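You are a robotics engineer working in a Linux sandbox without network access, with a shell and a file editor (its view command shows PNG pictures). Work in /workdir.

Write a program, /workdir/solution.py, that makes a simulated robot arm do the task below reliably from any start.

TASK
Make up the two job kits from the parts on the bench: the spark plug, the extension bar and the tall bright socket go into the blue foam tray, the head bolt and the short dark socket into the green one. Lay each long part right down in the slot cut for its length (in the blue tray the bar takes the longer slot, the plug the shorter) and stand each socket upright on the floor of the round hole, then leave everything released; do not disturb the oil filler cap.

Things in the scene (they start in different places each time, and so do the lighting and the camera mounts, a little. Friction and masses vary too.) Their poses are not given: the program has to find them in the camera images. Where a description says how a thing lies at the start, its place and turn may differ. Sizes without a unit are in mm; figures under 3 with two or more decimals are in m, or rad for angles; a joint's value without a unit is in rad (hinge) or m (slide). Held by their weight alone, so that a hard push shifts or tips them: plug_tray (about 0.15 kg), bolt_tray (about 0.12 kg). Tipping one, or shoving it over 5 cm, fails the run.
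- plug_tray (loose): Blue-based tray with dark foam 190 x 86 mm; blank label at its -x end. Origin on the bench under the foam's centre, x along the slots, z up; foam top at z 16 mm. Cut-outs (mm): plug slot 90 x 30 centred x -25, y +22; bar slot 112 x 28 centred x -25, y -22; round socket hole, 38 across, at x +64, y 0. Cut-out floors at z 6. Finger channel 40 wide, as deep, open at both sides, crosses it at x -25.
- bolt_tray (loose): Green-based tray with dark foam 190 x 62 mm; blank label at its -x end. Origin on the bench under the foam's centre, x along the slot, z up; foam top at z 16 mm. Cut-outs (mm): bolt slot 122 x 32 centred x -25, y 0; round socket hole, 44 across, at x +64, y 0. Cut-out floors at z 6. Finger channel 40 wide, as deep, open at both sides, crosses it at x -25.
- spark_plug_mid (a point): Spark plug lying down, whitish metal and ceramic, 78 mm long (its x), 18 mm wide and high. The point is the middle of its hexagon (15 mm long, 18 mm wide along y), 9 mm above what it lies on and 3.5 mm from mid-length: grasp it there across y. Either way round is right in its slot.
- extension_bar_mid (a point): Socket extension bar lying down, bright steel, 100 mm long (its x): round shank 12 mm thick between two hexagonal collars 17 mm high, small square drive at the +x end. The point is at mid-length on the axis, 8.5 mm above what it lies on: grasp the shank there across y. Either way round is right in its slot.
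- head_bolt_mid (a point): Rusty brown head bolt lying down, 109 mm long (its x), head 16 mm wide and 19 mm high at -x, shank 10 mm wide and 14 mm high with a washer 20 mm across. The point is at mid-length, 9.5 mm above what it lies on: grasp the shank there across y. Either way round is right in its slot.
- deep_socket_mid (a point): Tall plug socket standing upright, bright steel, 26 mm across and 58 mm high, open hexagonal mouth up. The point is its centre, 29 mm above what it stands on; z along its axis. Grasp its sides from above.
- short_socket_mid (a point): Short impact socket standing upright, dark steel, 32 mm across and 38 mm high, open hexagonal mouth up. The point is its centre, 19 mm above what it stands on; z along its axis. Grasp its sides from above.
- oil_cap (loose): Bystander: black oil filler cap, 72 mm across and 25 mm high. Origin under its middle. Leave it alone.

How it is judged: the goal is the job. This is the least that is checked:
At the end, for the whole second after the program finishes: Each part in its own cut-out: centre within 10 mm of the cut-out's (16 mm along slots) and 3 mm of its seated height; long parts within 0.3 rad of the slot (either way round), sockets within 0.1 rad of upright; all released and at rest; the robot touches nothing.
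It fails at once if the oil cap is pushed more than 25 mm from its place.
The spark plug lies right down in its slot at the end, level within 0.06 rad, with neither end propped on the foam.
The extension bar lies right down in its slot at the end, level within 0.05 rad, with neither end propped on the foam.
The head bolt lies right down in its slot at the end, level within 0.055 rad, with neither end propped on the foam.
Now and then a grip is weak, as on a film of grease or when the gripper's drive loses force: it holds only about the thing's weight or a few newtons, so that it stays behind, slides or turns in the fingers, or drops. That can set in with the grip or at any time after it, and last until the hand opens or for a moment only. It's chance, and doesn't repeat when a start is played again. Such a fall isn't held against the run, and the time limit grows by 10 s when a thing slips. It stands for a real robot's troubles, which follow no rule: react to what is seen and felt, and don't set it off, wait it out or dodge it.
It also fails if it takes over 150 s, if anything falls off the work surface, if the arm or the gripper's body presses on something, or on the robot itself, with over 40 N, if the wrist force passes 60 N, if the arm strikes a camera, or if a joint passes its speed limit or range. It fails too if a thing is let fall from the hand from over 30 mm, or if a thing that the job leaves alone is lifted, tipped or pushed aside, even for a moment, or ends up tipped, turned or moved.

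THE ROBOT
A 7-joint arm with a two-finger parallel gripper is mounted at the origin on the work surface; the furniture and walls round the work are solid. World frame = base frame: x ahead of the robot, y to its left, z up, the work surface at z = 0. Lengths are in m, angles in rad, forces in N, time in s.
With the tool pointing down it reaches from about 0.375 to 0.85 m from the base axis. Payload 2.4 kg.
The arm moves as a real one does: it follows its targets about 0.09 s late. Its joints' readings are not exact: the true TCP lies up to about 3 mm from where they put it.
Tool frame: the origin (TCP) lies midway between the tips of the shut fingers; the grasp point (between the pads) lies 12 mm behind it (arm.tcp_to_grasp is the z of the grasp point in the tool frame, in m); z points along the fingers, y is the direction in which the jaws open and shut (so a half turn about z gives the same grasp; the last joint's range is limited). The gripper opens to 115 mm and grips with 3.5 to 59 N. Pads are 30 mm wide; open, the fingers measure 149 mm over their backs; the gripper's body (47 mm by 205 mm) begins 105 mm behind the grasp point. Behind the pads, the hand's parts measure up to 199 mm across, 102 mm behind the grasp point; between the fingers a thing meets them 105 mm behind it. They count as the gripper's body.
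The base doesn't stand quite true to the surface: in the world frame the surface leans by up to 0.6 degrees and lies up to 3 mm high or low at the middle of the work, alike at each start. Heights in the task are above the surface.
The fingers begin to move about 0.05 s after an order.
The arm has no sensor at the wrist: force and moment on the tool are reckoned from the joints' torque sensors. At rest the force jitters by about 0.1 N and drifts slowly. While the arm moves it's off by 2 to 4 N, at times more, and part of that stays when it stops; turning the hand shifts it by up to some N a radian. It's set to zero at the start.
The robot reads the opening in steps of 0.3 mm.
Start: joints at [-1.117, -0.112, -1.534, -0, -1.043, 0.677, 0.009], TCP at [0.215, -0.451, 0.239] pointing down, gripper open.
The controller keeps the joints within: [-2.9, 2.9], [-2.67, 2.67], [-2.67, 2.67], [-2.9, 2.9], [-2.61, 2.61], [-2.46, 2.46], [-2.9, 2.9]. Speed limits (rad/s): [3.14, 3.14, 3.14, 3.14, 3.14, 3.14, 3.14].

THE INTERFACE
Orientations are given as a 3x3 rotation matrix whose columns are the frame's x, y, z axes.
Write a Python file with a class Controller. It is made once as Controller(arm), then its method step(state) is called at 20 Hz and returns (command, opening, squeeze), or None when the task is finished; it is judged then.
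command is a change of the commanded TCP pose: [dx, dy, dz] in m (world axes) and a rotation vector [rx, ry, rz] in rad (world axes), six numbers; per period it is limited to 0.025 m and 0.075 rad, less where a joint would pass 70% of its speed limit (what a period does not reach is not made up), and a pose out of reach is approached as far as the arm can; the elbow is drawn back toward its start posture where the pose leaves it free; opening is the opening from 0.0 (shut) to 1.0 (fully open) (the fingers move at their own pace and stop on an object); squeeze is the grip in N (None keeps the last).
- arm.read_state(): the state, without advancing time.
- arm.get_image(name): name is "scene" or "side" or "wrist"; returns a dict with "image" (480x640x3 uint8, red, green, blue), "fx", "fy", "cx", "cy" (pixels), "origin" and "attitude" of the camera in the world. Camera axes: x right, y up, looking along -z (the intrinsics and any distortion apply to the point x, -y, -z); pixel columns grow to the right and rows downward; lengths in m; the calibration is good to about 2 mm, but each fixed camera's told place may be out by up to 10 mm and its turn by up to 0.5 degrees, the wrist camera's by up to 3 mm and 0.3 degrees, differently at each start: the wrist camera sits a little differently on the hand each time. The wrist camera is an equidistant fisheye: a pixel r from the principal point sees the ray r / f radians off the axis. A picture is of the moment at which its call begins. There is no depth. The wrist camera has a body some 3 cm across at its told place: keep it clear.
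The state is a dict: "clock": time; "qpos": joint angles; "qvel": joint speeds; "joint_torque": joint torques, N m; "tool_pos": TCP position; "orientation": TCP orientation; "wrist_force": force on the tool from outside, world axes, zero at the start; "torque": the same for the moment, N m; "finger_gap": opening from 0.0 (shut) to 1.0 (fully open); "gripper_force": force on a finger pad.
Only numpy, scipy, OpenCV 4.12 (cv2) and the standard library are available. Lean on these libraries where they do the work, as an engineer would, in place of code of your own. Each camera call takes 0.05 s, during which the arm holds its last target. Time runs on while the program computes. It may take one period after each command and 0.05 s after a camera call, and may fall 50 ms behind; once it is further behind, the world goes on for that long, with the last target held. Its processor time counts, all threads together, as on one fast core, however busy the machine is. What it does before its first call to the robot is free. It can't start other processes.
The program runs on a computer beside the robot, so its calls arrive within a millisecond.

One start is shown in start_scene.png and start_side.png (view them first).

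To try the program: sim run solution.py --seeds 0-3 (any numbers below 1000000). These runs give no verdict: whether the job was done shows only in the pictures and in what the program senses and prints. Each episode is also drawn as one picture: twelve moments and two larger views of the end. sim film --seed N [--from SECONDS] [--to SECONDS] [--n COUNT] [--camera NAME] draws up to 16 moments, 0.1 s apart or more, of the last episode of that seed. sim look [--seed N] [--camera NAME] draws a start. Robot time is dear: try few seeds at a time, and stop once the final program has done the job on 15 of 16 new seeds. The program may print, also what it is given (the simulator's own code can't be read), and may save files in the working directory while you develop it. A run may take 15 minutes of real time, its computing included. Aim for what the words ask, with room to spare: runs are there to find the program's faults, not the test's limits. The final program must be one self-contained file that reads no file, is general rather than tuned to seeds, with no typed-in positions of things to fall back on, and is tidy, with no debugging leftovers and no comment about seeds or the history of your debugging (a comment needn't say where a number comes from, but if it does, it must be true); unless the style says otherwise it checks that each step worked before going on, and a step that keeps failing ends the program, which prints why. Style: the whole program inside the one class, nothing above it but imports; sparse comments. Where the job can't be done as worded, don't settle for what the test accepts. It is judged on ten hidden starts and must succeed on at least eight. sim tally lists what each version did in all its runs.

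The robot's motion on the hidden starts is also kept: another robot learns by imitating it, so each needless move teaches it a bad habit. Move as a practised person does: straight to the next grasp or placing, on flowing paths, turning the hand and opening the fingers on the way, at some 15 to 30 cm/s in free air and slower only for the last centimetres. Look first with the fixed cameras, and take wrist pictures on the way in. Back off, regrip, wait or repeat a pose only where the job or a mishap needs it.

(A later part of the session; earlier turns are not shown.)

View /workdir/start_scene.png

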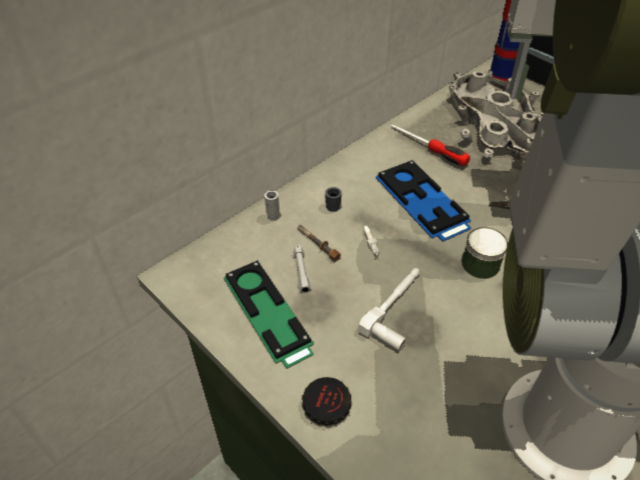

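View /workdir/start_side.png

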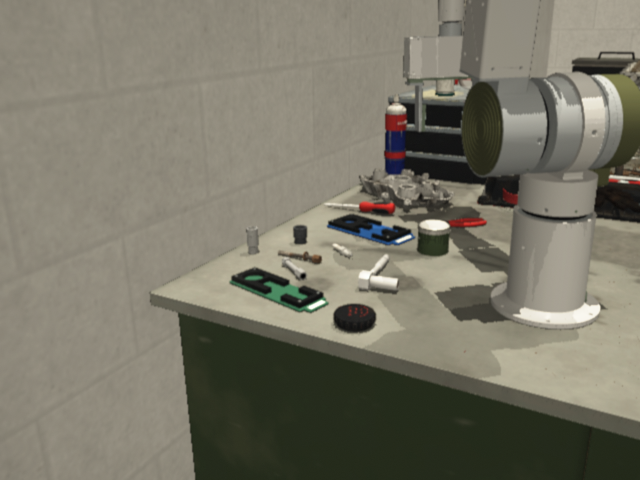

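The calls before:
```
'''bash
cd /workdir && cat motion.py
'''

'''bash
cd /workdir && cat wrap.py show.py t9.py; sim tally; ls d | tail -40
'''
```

```text
    def refine(self, view, name, reach=0.008, least=0.18):
        """Updates a known pose from a wrist picture. Returns whether the thing was seen there."""
        pose = self.poses[name]
        reach = 0.02 if name in self.rough else reach
        if name in self.TRAYS:
            pose, score, seen = self.fit(view, name, pose, (reach, reach, 0, 4 * reach, 0))
            if seen > 0.6 and np.linalg.norm((pose[:3] - view["pos"])[:2]) < 0.2:
                pose, score, seen = self.fit(view, name, pose, (0.002, 0.002, 0.004, 0.02, 0))
            if score < 0.4 or seen < 0.6:
                return False
            if np.linalg.norm((pose[:3] - view["pos"])[:2]) < 0.2:
                self.seen_close.add(name)
        else:
            if not (self.PARTS[name]["upright"] and self.lying(pose) and self.on_tray(pose[None, :3], 0.01)[0]):
                pose = self.settle(name, pose)
            guesses = [pose]
            if not self.PARTS[name]["upright"] and name not in self.rough:
                guesses.append(np.r_[pose[:3], pose[3] + np.pi, -pose[4]])
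            span = (reach, reach, 0, 0.09 * self.lying(pose), 0)
            pose, score, seen = max((self.fit(view, name, guess, span) for guess in guesses), key=lambda fit: fit[1])
            if score < least or seen < 0.5:
                return False
        self.poses[name] = pose
        self.rough.discard(name)
        return True

    def refine_survey(self, view):
        """Corrects the fixed camera's poses, one per period so that the arm keeps moving."""
        surveyed = dict(self.poses)

        def shift_unseen():
            shifts = [self.poses[name][:2] - surveyed[name][:2] for name in surveyed.keys() - self.rough]
            for name in self.rough if shifts else ():
                self.poses[name] = surveyed[name] + np.r_[np.median(shifts, axis=0), 0, 0, 0]

        self.jobs += [lambda name=name: self.refine(view, name, least=0.35) for name in surveyed] + [shift_unseen]

    def check_grip(self, view):
        """Measures how the held part sits between the pads."""
        yaw, lean = self.hand_angles(view["rot"])
        pose = np.r_[view["pos"] + view["rot"] @ self.grip_centre, yaw, self.grip_angle() + lean]
        if np.cos(pose[4]) < -0.1:
            pose[3:] = yaw + np.pi, np.pi - pose[4]
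        best, score, _ = self.fit(view, self.held, pose, (0.006, 0.001, 0, 0, 0))
        if self.PARTS[self.held]["upright"]:
            moved = self.fit(view, self.held, pose - (0, 0, 0.01, 0, 0), (0.01, 0, 0.015, 0, 0.25))[0]
            moved, moved_score, _ = self.fit(view, self.held, moved, (0.003, 0.001, 0.006, 0, 0.08))
            slipped = np.linalg.norm((moved - best)[:3]) > 0.004 or abs(moved[4] - best[4]) > 0.1
            if slipped and moved_score > score + 0.12:
                best, score = moved, moved_score
        if score > 0.35:
            self.set_grip(best, view["pos"], view["rot"])

    def locate(self, view, name, around, radius):
        """Best pose for a part that has gone astray, whichever way up, and its score."""
        part = self.PARTS[name]

        def allowed(points):
            return ((np.linalg.norm((points - around)[:, :2], axis=1) < radius)
                    & ~self.behind_parts(view, points, name) & ~self.on_tray(points, label_only=True))

        if part["colour"] == "dark":
            self.mute_foam_edges(view, name)
        best = None, 0.0
        for lying, base in itertools.product({True, not part["upright"]}, (0, 0.012)):
            for pose, _ in self.search_part(view, name, allowed, self.bench_height(around) + base, lying):
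                for _ in range(2):
                    pose, score, seen = self.fit(view, name, self.settle(name, pose), (0.006, 0.006, 0, 0.08 * lying, 0))
                if part["upright"] and lying and self.on_tray(pose[None, :3], 0.01)[0]:
                    tipped = [self.fit(view, name, np.r_[pose[:4], pitch], (0.008, 0.003, 0.004, 0.06, 0.12)) for pitch in (-0.5, -0.2, 0.2, 0.5)]
                    pose, score, seen = max([(pose, score, seen)] + tipped, key=lambda fit: fit[1] - 0.08 * abs(fit[0][4] - pose[4]))
                if seen > 0.65 and score > best[1] and allowed(pose[None, :3])[0]:
                    best = pose, score
        return best

    # ---------------------------------------------------------------- geometry

    @staticmethod
    def wrap(angle, period=2 * np.pi):
        return (angle + period / 2) % period - period / 2

    @staticmethod
    def lying(pose):
        return abs(pose[4]) < 0.8

    @staticmethod
    def hand(yaw, lean=0.0):
        """Hand pointing down with its camera toward yaw, its top leaning back from there by lean."""
        return Rotation.from_euler("yz", [np.pi - lean, yaw]).as_matrix()

    def hand_angles(self, rot):
        yaw = np.arctan2(-rot[0, 1], rot[1, 1])
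        return self.WALL_YAW + self.wrap(yaw - self.WALL_YAW), np.arctan2(-rot[2, 0], -rot[2, 2])

    def facing_out(self, yaw):
        """The heading along the same line as yaw that points away from the robot."""
        return self.WALL_YAW + self.wrap(yaw - self.WALL_YAW, np.pi)

    def outward_yaw(self):
        return np.clip(self.hand_angles(self.rot)[0], self.WALL_YAW - 0.6, self.WALL_YAW + 0.6)

    def set_grip(self, pose, pos, rot):
        """Notes the held part's centre and axis in the tool frame."""
        self.grip_centre, self.grip_axis = (pose[:3] - pos) @ rot * (1, 0, 1), self.axis(pose) @ rot

    def grip_angle(self, axis=None):
        """Pitch of a part's axis, given in the tool frame, when the hand points straight down."""
        x, _, z = self.grip_axis if axis is None else axis
        return np.arctan2(-z, -x)

    def bench_height(self, points):
        a, b = self.poses["blue"][:3], self.poses["green"][:3]
        return a[2] + (b[2] - a[2]) * ((points - a)[..., :2] @ (b - a)[:2]) / np.sum((b - a)[:2] ** 2)

    def terrain(self, points):
        """Height of the bench, tray floor or foam under the points."""
        height = self.bench_height(points)
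        for name, tray in self.TRAYS.items():
            pose = self.poses[name]
            x, y, _ = 1e3 * ((points - pose[:3]) @ self.turn(pose[3])).T
            cut = (abs(x + 25) < 20) | (np.hypot(x - 64, y) < tray["hole"]) | (x < -95) | (abs(y) > tray["half"])
            for length, width, middle in tray["slots"]:
                cut |= (abs(x + 25) < length / 2) & (abs(y - middle) < width / 2)
            inside = (abs(x + 8) < 106) & (abs(y) < tray["half"] + 3)
            height = np.where(inside, pose[2] + np.where(cut, self.FLOOR, self.FOAM), height)
        return height

    def rest_height(self, name, lying):
        part = self.PARTS[name]
        return part["width"] / 2 if lying and part["upright"] else part["rest"]

    def settle(self, name, pose):
        """The pose with the height and pitch at which the part rests on what is under it."""
        part, pose = self.PARTS[name], pose.copy()
        rest = self.rest_height(name, self.lying(pose))
        if not self.lying(pose):
            pose[2] = self.terrain(pose[None, :3])[0] + rest
            return pose
        x = np.linspace(-1, 1, 21) * (part["half"] - 0.002)
        under = self.terrain(pose[:3] + x[:, None] * self.turn(pose[3])[:, 0]) + rest
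        slopes = np.linspace(-0.4, 0.4, 41)
        heights = np.max(under - slopes[:, None] * x, axis=1)
        best = np.argmin(heights + 0.002 * abs(slopes))
        pose[2], pose[4] = heights[best], np.arctan(slopes[best])
        return pose

    def beads(self, name, centre, axis):
        """Spheres (x, y, z, radius) that fill a part."""
        rows = [(x, r) for lo, hi, r in self.PARTS[name]["profile"]
                for x in np.linspace(lo + min(r, hi - lo) / 2, hi - min(r, hi - lo) / 2, 1 + int(hi - lo) // 7)]
        x, r = np.array(rows).T[:, :, None] / 1e3
        return np.hstack([centre + x * axis, r])

    def obstacles(self, apart_from):
        return np.vstack([self.beads(name, self.poses[name][:3], self.axis(self.poses[name]))
                          for name in self.PARTS if name != apart_from])

    def wall_room(self, pos, rot, gap=0.04):
        """Distance to the wall from the fingers, the gripper's body, the camera and the wrist."""
        balls = [(x * 0.024, y * 0.103, z, 0) for x in (-1, 1) for y in (-1, 1) for z in (-0.115, -0.19)]
        balls += [(x * 0.015, y * (gap / 2 + 0.016), 0, 0) for x in (-1, 1) for y in (-1, 1)]
        balls = np.array(balls + [(-0.066, 0, -0.193, 0.026), (0, 0, -0.3, 0.06), (0, 0, -0.38, 0.08)])
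        return self.WALL_DIST - np.max((pos + balls[:, :3] @ rot.T) @ self.OUT + balls[:, 3])

    def hand_fits(self, pos, rot, gap, margin):
        """Whether the hand clears the wall, and the wrist the robot's own column."""
        wrist = pos - 0.37 * rot[:, 2]
        return self.wall_room(pos, rot, gap) > margin and np.hypot(*wrist[:2]) > 0.31

    def hand_room(self, pos, rot, gap, beads):
        """Least distance from the fingers, the gripper's body and the camera to the beads."""
        x, y, z = ((beads[:, :3] - pos) @ rot).T
        back = gap / 2 + 0.016 + 0.14 * np.maximum(-z, 0)
        fingers = np.maximum([abs(x) - 0.015, np.maximum(gap / 2 - abs(y), abs(y) - back), z], 0)
        body = np.maximum([abs(x) - 0.024, abs(y) - 0.103, z + 0.113], 0)
        camera = np.maximum(np.abs([x + 0.066, y, z + 0.193]) - 0.02, 0)
        return np.min(np.linalg.norm([fingers, body, camera], axis=1) - beads[:, 3])

    def tip_room(self, pos, rot, width, gap):
        """Height of the fingertips above what is under them as they close from gap to width."""
        tips = np.array([(x, side * y, 0) for x in (-0.0155, 0, 0.0155) for side in (-1, 1)
                         for y in np.linspace(width / 2, gap / 2 + 0.016, 5)])
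        tips = pos + tips @ rot.T
        return np.min(tips[:, 2] - self.terrain(tips))

    def seat(self, name):
        part = self.PARTS[name]
        tray = self.poses[part["tray"]]
        offset = (part["seat"][0] / 1e3, part["seat"][1] / 1e3, self.FLOOR + part["rest"])
        return np.r_[tray[:3] + self.turn(tray[3]) @ offset, tray[3], np.pi / 2 * part["upright"]]

    def seated(self, name):
        """Whether the part, as last seen, lies within the walls of its cut-out."""
        part, pose, seat = self.PARTS[name], self.poses[name], self.seat(name)
        along, across, _ = (pose[:3] - seat[:3]) @ self.turn(seat[3])
        if part["upright"]:
            return not self.lying(pose) and np.hypot(along, across) < 0.0065
        return abs(along) < 0.0065 and abs(across) + 0.8 * part["half"] * abs(np.sin(pose[3] - seat[3])) < 0.0065

    def level_lean(self, name, angle):
        """The lean at which a part held at this angle is upright or level, as its cut-out needs."""
        return self.wrap(np.pi / 2 - angle) if self.PARTS[name]["upright"] else self.wrap(-angle, np.pi)

    def placing_yaw(self, name, lean, prefer):
        """The heading nearest to prefer at which the hand fits over the cut-out, if any."""
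        seat = self.seat(name)
        if not self.PARTS[name]["upright"]:
            return self.facing_out(seat[3])
        yaws = np.r_[prefer, self.WALL_YAW + np.linspace(-1.8, 1.8, 19)]
        yaws = yaws[np.argsort(abs(yaws - prefer))]
        return next((yaw for yaw in yaws if self.hand_fits(seat[:3], self.hand(yaw, lean), 0.05, 0.02)), None)

    def grip_options(self, name):
        """Grips worth trying, as (cost, heading, lean, shift along the heading, width between the pads)."""
        part, pose = self.PARTS[name], self.poses[name]
        width, leans = part["width"], np.r_[np.arange(0, 0.41, 0.05), 0.5, 0.6, 0.7, 0.8]
        if not self.lying(pose):
            return [(3 * lean + 0.3 * abs(turn), self.WALL_YAW + turn, lean, 0, width)
                    for turn in np.linspace(-1.2, 1.2, 9) for lean in leans]
        yaw, shifts = self.facing_out(pose[3]), (0, -0.004, 0.004, -0.008, 0.008)
        pitch = 0 if part["upright"] else pose[4] * np.cos(pose[3] - yaw)
        options = [(3 * part["upright"] + 3 * lean + 60 * abs(shift), yaw, pitch + lean, shift, width)
                   for lean in leans for shift in shifts]
        # Taking it by its ends only serves to move it into the open.
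        options += [(4 + 3 * lean + 60 * abs(shift), self.facing_out(yaw + np.pi / 2), lean, shift, 2 * part["half"])
                    for lean in leans for shift in shifts]
        if part["upright"]:
            # A fallen socket is taken from the side of its mouth, so that a quarter turn stands it up.
            for flip, sign in ((0, -1), (np.pi, 1)):
                turn = self.wrap(pose[3] + flip - self.WALL_YAW)
                options += [(abs(lean - 0.75) + 0.3 * abs(turn), self.WALL_YAW + turn, sign * lean, 0, width)
                            for lean in (0.65, 0.75, 0.85) if abs(turn) < 1.9]
        return options

    def plan_grip(self, name):
        """Cheapest grip that bites deep enough and clears the wall, the foam and the other parts."""
        part, pose, beads = self.PARTS[name], self.poses[name], self.obstacles(name)
        lying, axis = self.lying(pose), self.axis(pose)
        middle_line = np.linspace(-0.7, 0.7, 15)[:, None] * part["half"] * axis
        depth = self.rest_height(name, lying) - (0.004 if lying else 0.015)
        best = None
        for cost, yaw, lean, shift, width in sorted(self.grip_options(name)):
            if best and cost > best["cost"]:
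                break
            rot, by_ends = self.hand(yaw, lean), width > part["width"]
            offset = (part["hold"] * axis * (not by_ends) + shift * self.turn(yaw)[:, 0]
                      + rot[:, 2] * (depth - 0.015 * abs(np.sin(lean))) / np.cos(lean))
            final_lean = self.level_lean(name, self.grip_angle(axis @ rot))
            if not self.hand_fits(pose[:3] + offset, rot, width + 0.02, 0.01):
                continue
            direct = not by_ends and abs(final_lean) < 1 and self.placing_yaw(name, final_lean, self.WALL_YAW) is not None
            if not (direct or lying):
                continue
            for slack in (0.024, 0.017, 0.012, 0.008):
                gap = min(width + slack, self.OPENING)
                lifted = offset + self.UP * max(0.0025 - self.tip_room(pose[:3] + offset, rot, width, gap), 0)
                room = self.hand_room(pose[:3] + lifted, rot, gap, beads)
                x, _, z = ((middle_line - lifted) @ rot).T
                bite = np.max(np.minimum(0.015 - abs(x), -z)) + 0.3 * part["width"] * by_ends
                total = (cost + 400 * max(0.007 - room, 0) + 400 * max(0.3 * part["width"] - bite, 0)
                         + 20 * (bite < 0.001) + 10 * (room < -0.002) + 50 * (0.024 - slack))
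                if not best or total < best["cost"]:
                    best = dict(cost=total, yaw=yaw, lean=lean, width=width, gap=gap, room=room,
                                direct=direct, offset=lifted @ self.turn(yaw))
< truncated lines 265-354 >
...) + 0.004) * (sweep > 0.002), start[2], goal[2] + headroom)
        lift_off = min(top - start[2], 0.005) * (np.linalg.norm(self.velocity) < 0.02)
        rise = 0.17 * (lift_off > 0) + self.duration(top - start[2] - lift_off, self.SPEED)
        over = max(self.duration(length, self.SPEED), self.duration(angle, self.TURN_RATE))
        if not self.held:
            over = max(over, 0.3 + abs(gap - self.finger_gap()) / self.FINGER_SPEED)
        fall = max(self.duration(top - goal[2] - slow, 0.8 * self.SPEED), over * (top - goal[2] > 0.15))
        creep = 0.3 + slow / 0.035

        def height(t, down, end):
            delay = 0.17 * (lift_off > 0)
            up = lift_off * self.ease(t, 0.3) + (top - start[2] - lift_off) * self.ease(t - delay, rise - delay)
            return (start[2] + up + (end + slow - top) * self.ease(t - down, fall)
                    - slow * self.ease(t - down - fall + 0.3, creep))

        t = np.linspace(0, over, 60)
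        share = self.ease(t, over)
        needed = np.interp(share, shares, floor)
        out = next((d for d in np.arange(0, rise, 0.05) if np.all(
            (height(t + d, 99, top) >= needed) | (share * sweep < 0.002))), rise)
        # The descent keeps its headroom until the crossing is all but done.
        needed = np.maximum(needed, goal[2] + headroom * np.clip((over + 0.2 - t) / 0.4, 0, 1) * 0.8)
        down = next((d for d in np.arange(out, out + over, 0.05) if np.all(
            (height(t + out, d, goal[2]) >= np.minimum(needed, height(t + out, 99, top)) - 1e-4))), out + over)
        if slow:
            down = max(down, out + over + 0.25 - fall)
        end = max(rise, out + over, (down + fall - 0.3 + creep) * (top > goal[2]))
        return (lambda t, z: (self.ease(t - out, over), height(t, down, z))), out + over, end

    def travel(self, target, gap, looks=(), slow=0.0, headroom=0.0):
        """Flows to target(), which pictures on the way may correct, going gently for the last slow metres.

        looks lists (seconds before the crossing ends, handler for a wrist picture).
        Ends early with "unseen" if a handler returns False, "lost" if the load leaves the fingers,
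        "weak" if the grip fails on the way, or "touched" on contact from below.
        """
        start, start_rot, looks = self.pos, self.rot, list(looks)
        goal, goal_rot = aim, aim_rot = target()
        progress, crossed, end = self.plan_arch(goal, goal_rot, gap, slow, headroom)
        t, forces = 0.0, []
        while t < end + (0.15 if self.held else 0):
            # A picture holds the arm for a period, which the steps on either side make up.
            shoot = bool(looks) and t >= crossed - looks[0][0]
            t += self.PERIOD * (1.5 if shoot else 1)
            new, new_rot = target()
            aim, aim_rot = aim + 0.5 * (new - aim), self.blend(aim_rot, new_rot, 0.5)
            goal, goal_rot = goal + 0.6 * (aim - goal), self.blend(goal_rot, aim_rot, 0.6)
            share, z = progress(t, goal[2])
            if share > 0.15 or gap < self.gap:
                self.gap = gap
            yield from self.drive(np.r_[(start + share * (goal - start))[:2], z], self.blend(start_rot, goal_rot, share))
            if self.held and self.finger_gap() < self.grip_width - 0.005:
                return "lost"
            if self.held and not self.sag and t < crossed - 0.3 and self.state["gripper_force"] < self.SQUEEZE / 2:
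                return "weak"
            forces.append(self.state["wrist_force"][2])
            self.free_force = np.median(forces[-7:])
            gentle = t > crossed + 0.2 and self.velocity[2] > -0.05
            if slow and t > crossed - 0.3 and forces[-1] - self.free_force > (3 if gentle else 8):
                yield from self.drive(np.r_[self.pos[:2], self.state["tool_pos"][2] + 0.001], self.rot)
                return "touched"
            if shoot:
                if looks.pop(0)[1](self.snap()) is False:
                    return "unseen"
                t += self.PERIOD / 2
        return None

    # -------------------------------------------------------------------- task

    def close_fingers(self):
        """Returns whether the fingers stopped on something with a firm grip."""
        self.gap, self.squeeze, stopped = 0.0, self.SQUEEZE, 0
        for period in range(30):
            before = self.finger_gap()
            yield from self.pause()
            stopped = stopped + 1 if period > 2 and abs(before - self.finger_gap()) < 0.0005 else 0
            if self.state["gripper_force"] > 0.6 * self.SQUEEZE and period > 1:
                return True
            if stopped > 2:
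                break
        return False

    def open_fingers(self, gap):
        gap = min(gap, self.OPENING)
        self.gap, self.squeeze, self.held, self.sag = gap, self.SQUEEZE, None, 0.0
        for _ in range(20):
            yield from self.pause()
            if self.finger_gap() > gap - 0.004:
                return
        raise RuntimeError("the fingers do not open")

    def pick(self, name, plan):
        """Returns what went wrong, or None with the part in hand."""
        first_yaw = self.poses[name][3]

        def target():
            pose = self.poses[name]
            yaw = plan["yaw"] + self.wrap(pose[3] - first_yaw, np.pi)
            return pose[:3] + self.turn(yaw) @ plan["offset"], self.hand(yaw, plan["lean"])

        looks = [(0.75, self.refine_survey)] if self.rough == self.poses.keys() else []
        looks.append((0.15, lambda view: self.refine(view, name, 0.011)))
        result = yield from self.travel(target, plan["gap"], looks, slow=0.007, headroom=0.04)
        if result == "unseen":
            return "was not where it was expected"
        if result == "touched" and self.state["tool_pos"][2] > target()[0][2] + 0.004:
            return "could not be reached"
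        firm = yield from self.close_fingers()
        if not firm and abs(self.finger_gap() - plan["width"]) < 0.005:
            yield from self.open_fingers(plan["width"] + 0.008)
            firm = yield from self.close_fingers()
        if not firm or not -0.006 < self.finger_gap() - plan["width"] < 0.012:
            yield from self.open_fingers(plan["gap"])
            return "was not gripped"
        self.held, self.grip_width = name, min(self.finger_gap(), plan["width"])
        self.set_grip(self.poses[name], self.state["tool_pos"], self.state["orientation"])
        return None

    def held_pose(self):
        """The pose in which the load would rest if let go here."""
        centre = self.state["tool_pos"] + self.state["orientation"] @ self.grip_centre
        x, y, z = self.state["orientation"] @ self.grip_axis
        if self.PARTS[self.held]["upright"] and z > 0.7:
            return np.r_[centre, 0, np.pi / 2]
        return np.r_[centre, np.arctan2(y, x), 0]

    def press_flat(self, floor):
        """Lowers a long part that hangs askew with a light grip, so that it swings level as it lands."""
        self.squeeze = 5.0
        yield from self.pause()
        while (self.pos[2] > floor and self.state["wrist_force"][2] < self.free_force + 8
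               and self.finger_gap() > self.grip_width - 0.005):
            yield from self.drive(self.pos - 0.001 * self.UP, self.rot)
        yield from self.brake()

    def put_down(self, target, looks=()):
        """Carries the load to target() and lets go once it is down. Returns what went wrong, if anything."""
        name = self.held

        def too_high():
            return result == "touched" and self.state["tool_pos"][2] > target()[0][2] + 0.007

        result = yield from self.travel(target, 0.0, looks, slow=0.013, headroom=0.028)
        if result == "weak":
            # Stop, so that it can only fall straight down; if it stays, allow for its hanging lower.
            print(f"The grip on the {name} weakened.")
            yield from self.brake()
            yield from self.pause(2)
            result, self.sag = "lost", 0.015
            if self.finger_gap() > self.grip_width - 0.005:
                if looks:
                    self.check_grip(self.snap())
                result = yield from self.travel(target, 0.0, looks, slow=0.022, headroom=0.04)
        if too_high() and self.PARTS[name]["upright"] and looks:
            clear = self.pos + 0.012 * self.UP, self.rot
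            result = yield from self.travel(lambda: clear, 0.0)
            if result != "lost":
                looks[-1][1](self.snap())
                yield from self.pause()
                result = yield from self.travel(target, 0.0, slow=0.02)
        elif too_high():
            yield from self.press_flat(target()[0][2] + 0.003)
        self.poses[name] = self.held_pose()
        if result == "lost":
            self.held, self.sag, self.gap = None, 0.0, self.finger_gap()
            return "slipped from the fingers"
        yield from self.open_fingers(self.grip_width + 0.011)
        return None

    def place(self, name):
        """Returns what went wrong, or None with the part seen in its cut-out."""
        part = self.PARTS[name]
        lean = self.level_lean(name, self.grip_angle())
        yaw = self.placing_yaw(name, lean, self.outward_yaw() if abs(lean) < 0.55 else self.WALL_YAW)
        if yaw is None:
            raise RuntimeError(f"there is no room for the hand to place the {name}")

        def target():
            seat = self.seat(name)
            rot = self.hand(yaw if part["upright"] else self.facing_out(seat[3]), self.level_lean(name, self.grip_angle()))
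            offset = rot @ self.grip_centre
            if not part["upright"]:
                # The fingers have as little play in their channel as the part has in its slot.
                offset[:2] *= 1 - min(0.4, 0.003 / (np.linalg.norm(offset[:2]) + 1e-9))
            return seat[:3] - offset - 0.0015 * self.UP, rot

        def look(view):
            self.refine(view, part["tray"])
            self.jobs.append(lambda: self.check_grip(view))

        def look_ahead(view):
            self.refine(view, part["tray"])

        looks = [(0.6, look_ahead)] if part["upright"] and part["tray"] not in self.seen_close else []
        problem = yield from self.put_down(target, looks + [(0.15, look)])
        if problem:
            return problem
        view = self.snap()
        self.refine(view, part["tray"], 0.004)
        if not (self.refine(view, name) and self.seated(name)):
            return "did not go down into its cut-out"
        return None

    def move_to_open(self, name):
        """Lays a part that could not be taken as its cut-out needs in the open, a socket along the bench."""
        spot = self.free_spot(name)
        spot[2] = self.bench_height(spot) + self.rest_height(name, True) - 0.0015
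        yaw, lean = self.hand_angles(self.rot)
        by_ends = abs(self.grip_axis[1]) > 0.7
        if not by_ends:
            lean = self.wrap(-self.grip_angle(), np.pi)
        if self.PARTS[name]["upright"]:
            yaw = self.WALL_YAW + (not by_ends) * np.copysign(np.pi / 2, yaw - self.WALL_YAW)
        rot = self.hand(yaw, lean)
        problem = yield from self.put_down(lambda: (spot - rot @ self.grip_centre, rot))
        return problem or "had to be moved into the open"

    def nearby(self, names):
        return [name for name in names if np.linalg.norm((self.poses[name][:3] - self.pos)[:2]) < 0.18]

    def find_again(self, name):
        """Rises over where the part was last known, and finds it at rest. Checks what it may have hit."""
        yield from self.brake()
        around = self.poses[name][:3].copy()
        middle = (self.poses["blue"][:3] + self.poses["green"][:3]) / 2
        for spot, height, radius in ((around, 0.095, 0.13), (middle, 0.17, 0.4)):
            rot = self.hand(self.outward_yaw())
            pos = np.r_[spot[:2] - 0.04 * self.OUT[:2], max(height, self.pos[2])]
            pos -= self.OUT * max(0.015 - self.wall_room(pos, rot), 0)
            yield from self.travel(lambda: (pos, rot), 0.09)
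            yield from self.pause(2)
            for _ in range(6):
                view = self.snap()
                for tray in self.nearby(self.TRAYS):
                    self.refine(view, tray, 0.015)
                pose, score = self.locate(view, name, around, radius)
                if score < 0.3:
                    break
                self.poses[name] = pose
                yield from self.pause()
                view = self.snap()
                if self.refine(view, name) and np.linalg.norm((self.poses[name] - pose)[:2]) < 0.002:
                    for other in self.nearby(self.PARTS.keys() - {name}):
                        self.refine(view, other, 0.015, least=0.4)
                    return
        raise RuntimeError(f"the {name} cannot be found again")

    def next_part(self, todo):
        """Long parts first, so that each tray is seen from close by before a socket hides it.

        Among those, the nearest that need not be carried high and that the fingers have room for.
        """
        def cost(name):
            pose = self.poses[name]
            beads = self.obstacles(name)
            path = np.linspace(pose[:2], self.seat(name)[:2], 20)
            near = np.linalg.norm(path[:, None] - beads[:, :2], axis=2).min(axis=0) < 0.06
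            height = np.max(beads[near, 2], initial=self.FOAM) * self.PARTS[name]["upright"]
            return self.PARTS[name]["upright"], np.linalg.norm(pose[:3] - self.pos) + 6 * height

        todo = sorted(todo, key=cost)
        return next((name for name in todo if self.plan_grip(name)["room"] > 0.003), todo[0])

    def run(self):
        # Commands count from the nominal start pose, not from the reading of it.
        self.pos, self.rot = self.START, self.hand(self.hand_angles(self.state["orientation"])[0])
        scene = self.snap("scene")
        self.calibrate(self.snap())
        missing = self.survey(scene)
        if missing:
            raise RuntimeError(f"cannot find {missing}")
        todo, tries = list(self.PARTS), dict.fromkeys(self.PARTS, 0)
        while todo:
            name = self.next_part(todo)
            plan = self.plan_grip(name)
            problem = yield from self.pick(name, plan)
            if not problem:
                problem = yield from (self.place if plan["direct"] else self.move_to_open)(name)
            if not problem:
                todo.remove(name)
                continue
            print(f"The {name} {problem}.")
            tries[name] += 1
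            if tries[name] == self.TRIES:
                raise RuntimeError(f"the {name} failed {self.TRIES} times")
            yield from self.find_again(name)
            todo = [name for name in self.PARTS if not self.seated(name)]
        pos, rot = np.r_[self.pos[:2], max(self.pos[2], 0.09)], self.rot
        yield from self.travel(lambda: (pos, rot), self.gap)
        print("Both kits are made up.")
```

```text


import pickle, os, time
Base = Controller
class Controller(Base):
    def __init__(s, arm):
        Base.__init__(s, arm); s.log=[]; s.pics=[]; s.fits=[]; s.info=[]; import random; U=random.SystemRandom().uniform; s.inj=eval(open('/workdir/inject.txt').read()); s.k=0; s.hist={}
    def make_view(s, camera, picture, state):
        v=Base.make_view(s, camera, picture, state); v['id']=len(s.pics)
        s.pics.append(dict(picture,name=camera,st=state,shift=s.camera_shift.copy(),poses=dict(s.poses),held=s.held)); return v
    def fit(s, view, name, pose, span):
        r=Base.fit(s,view,name,pose,span); s.fits.append((view['id'],name,np.array(pose),span,r)); return r
    def travel(s,target,*a,**k):
        r=yield from Base.travel(s,target,*a,**k)
        e=(s.state['tool_pos']-target()[0])@s.turn(s.hand_angles(s.rot)[0])*1000
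        if s.held or r: s.info.append(f"{s.state['clock']:.1f} {s.held} {r} err {e.round(1)} lean {s.hand_angles(s.rot)[1]:.2f}")
        return r
    def seated(s,name):
        r=Base.seated(s,name); seat=s.seat(name)
        e=(s.poses[name][:3]-seat[:3])@s.turn(seat[3])*1000
        if np.hypot(*e[:2])<30 and s.fits[-1][1]==name: s.info[-1]+=f" | seated {r} {e[:2].round(1)} sc {max(f[4][1] for f in s.fits[-2:] if f[1]==name or f is s.fits[-1]):.2f}"
        return r
    def set_grip(s,*a):
        old=s.grip_centre,(s.grip_angle() if s.grip_axis is not None else 0); Base.set_grip(s,*a)
        import sys
        if sys._getframe(1).f_code.co_name=='check_grip' and (np.linalg.norm(old[0]-s.grip_centre)>.002 or abs(s.wrap(old[1]-s.grip_angle()))>.02):
            s.info.append(f"{s.state['clock']:.1f} GRIP moved {((s.grip_centre-old[0])*1e3).round(1)} {s.grip_angle()-old[1]:.2f}")
    def pick(s,name,plan):
        if plan['cost']>1.3: s.info.append(f"{s.state['clock']:.1f} PLAN {name} "+' '.join(f'{k}={np.round(v*1.0,3)}' for k,v in plan.items()))
        return (yield from Base.pick(s,name,plan))
    def find_again(s,name):
        s.info.append(f"{s.state['clock']:.1f} FIND {name} from {s.poses[name].round(3)}")
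        yield from Base.find_again(s,name)
        s.info.append(f"{s.state['clock']:.1f} found {s.poses[name].round(3)}")
    def step(s, st):
        t=time.process_time()
        try: r=Base.step(s,st)
        except Exception:
            import traceback; print(traceback.format_exc()); r=None
        if r is not None and s.held in s.inj:
            t0=s.hist.setdefault(s.held,st['clock']); ts,mode=s.inj[s.held]
            if st['clock']-t0>ts:
                s.k+=1; r=(r[0],st['finger_gap']+.03,r[2])
                if s.k==1: s.info.append(f"{st['clock']:.1f} INJECT {s.held}")
                if s.k>=mode: s.k=0; del s.inj[s.held]
        elif s.k: s.k=0; s.inj={n:v for n,v in s.inj.items() if n not in s.hist}
        s.log.append(dict(st,ref=s.pos.copy(),trim=np.zeros(3),cpu=time.process_time()-t,held=s.held,cmd=r))
        if r is None:
            s.snap(); s.snap('scene')
            n=f'/workdir/d/r_{len(os.listdir("/workdir/d"))}_{os.getpid()}.pkl'
            weak=[round(l['clock'],2) for l in s.log if l['held'] and l['gripper_force']<20 and l['cmd'] and l['cmd'][1]==0]
            print('\n'.join(s.info)); print(n[11:],'shift',(s.camera_shift*1e3).round(1),'z',[round(float(s.poses[t][2]*1e3),1) for t in s.TRAYS if t in s.poses],'weak',weak[:1],len(weak))
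            pickle.dump((s.pics,s.log,s.fits,s.poses),open(n,'wb'))
        return r
import sys
from vt import *
import glob
def load(n): return pickle.load(open(glob.glob(f'd/r_{n}_*.pkl')[0],'rb'))
def view(C,c):
    C.camera_shift=c['shift']; return C.make_view(c['name'],c,c['st'])
def table(L,a,b):
    for s in L:
        if a<=s['clock']<=b: print(f"{s['clock']:.2f}",(s['tool_pos']*1000).round(1),((s['tool_pos']-s['ref'])*1000).round(1),(s['trim']*1000).round(1),s['wrist_force'].round(1),f"g{s['finger_gap']*115:.1f} f{s['gripper_force']:.1f} cpu{s['cpu']*1000:.0f}")
def sheet(P,F,ids,out='m.png',cols=4):
    C=Controller(); I=[]
    for i in ids:
        last={n:r for j,n,_,_,r in F if j==i}
        im=draw(C,view(C,P[i]),[(n,r[0]) for n,r in last.items() if n!='pads'],1)[:400].copy()
        cv2.putText(im,f"{i} t={P[i]['st']['clock']:.1f}",(5,392),0,.6,(255,255,0),2); I.append(im)
    while len(I)%cols: I.append(I[0]*0)
    save(out,np.vstack([np.hstack(I[k:k+cols]) for k in range(0,len(I),cols)]))
if __name__=='__main__':
    P,L,F,poses=load(sys.argv[1])
    if len(sys.argv)>2 and sys.argv[2]=='t': table(L,float(sys.argv[3]),float(sys.argv[4]))
    else:
        ids=range(int(sys.argv[2]),min(int(sys.argv[3]),len(P))) if len(sys.argv)>2 else range(2,len(P))
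        for j,n,p,sp,r in F:
            if j in ids: print(j,n,(r[0][:3]*1000).round(1),r[0][3:].round(3),((r[0]-p)[:3]*1000).round(1),round(r[1],2),round(r[2],2))
        sheet(P,F,ids)
from show import *
C=Controller(); I=[]
for run,j,n in ((22,17,'short socket'),(21,22,'tall socket'),(20,18,'short socket'),(20,20,'short socket'),(23,11,'extension bar'),(23,20,'extension bar'),(21,5,'extension bar'),(22,12,'spark plug')):
    P,L,F,_=load(run); C.poses=dict(P[j]['poses']); v=view(C,P[j]); t=time.process_time()
    p,s=C.locate(v,n,C.poses[n][:3],.13); t1=time.process_time(); C.poses[n]=p; pl=C.plan_grip(n)
    print(run,n,p,round(s,2),{k:np.round(x*1.0,3).tolist() for k,x in pl.items()},round(t1-t,2),round(time.process_time()-t1,3)); I.append(draw(C,v,[(n,p)],1)[:400])
save('m.png',np.vstack([np.hstack(I[:4]),np.hstack(I[4:])]))
for k,c in enumerate(pickle.load(open('looks.pkl','rb'))):
    C=Controller(); C.survey(C.make_view('scene',c,c['st'])); t=time.process_time()
    o=[(n,C.plan_grip(n)) for n in C.PARTS]; t=time.process_time()-t
    o=[f"{n} c{p['cost']:.1f} room{p['room']*1e3:.0f} lean{p['lean']:.2f} slack{(p['gap']-p['width'])*1e3:.0f} {p['direct']}" for n,p in o if p['cost']>1.1]
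    if o or t>.03: print(k,round(t,3),o)
version 1, probe0.py: 1 runs, on seeds 0; peak wrist force 0 N, highest fall 0 mm, largest shift of a thing to be left alone 0 mm
version 2, probe1.py: 1 runs, on seeds 0; peak wrist force 6 N, highest fall 0 mm, largest shift of a thing to be left alone 0 mm
version 3, dev.py: 1 runs, on seeds 0; peak wrist force 28 N, highest fall 0 mm, largest shift of a thing to be left alone 0 mm
version 4, dev.py: 2 runs, on seeds 0-1; peak wrist force 38 N, highest fall 14 mm, largest shift of a thing to be left alone 0 mm
version 5, dev.py: 3 runs, on seeds 0-2; peak wrist force 13 N, highest fall 0 mm, largest shift of a thing to be left alone 0 mm
version 6, dev.py: 10 runs, on seeds 3-12; peak wrist force 10 N, highest fall 0 mm, largest shift of a thing to be left alone 0 mm
version 7, dev.py: 2 runs, on seeds 13-14; peak wrist force 13 N, highest fall 33 mm, largest shift of a thing to be left alone 0 mm
version 8, dev.py: 4 runs, on seeds 15-18; peak wrist force 44 N, highest fall 43 mm, largest shift of a thing to be left alone 0 mm
The program as it stands hasn't run.
init_0.pkl
p1_1.pkl
r_10_2279.pkl
r_11_2280.pkl
r_12_2337.pkl
r_13_2318.pkl
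r_14_2326.pkl
r_15_2334.pkl
r_16_2360.pkl
r_17_2351.pkl
r_18_2605.pkl
r_19_2606.pkl
r_2.pkl
r_20_2774.pkl
r_21_2772.pkl
r_22_2773.pkl
r_23_2776.pkl
r_3_1390.pkl
r_4_1389.pkl
r_5_2097.pkl
r_6_2099.pkl
r_7_2100.pkl
r_8_2278.pkl
r_9_2283.pkl
```

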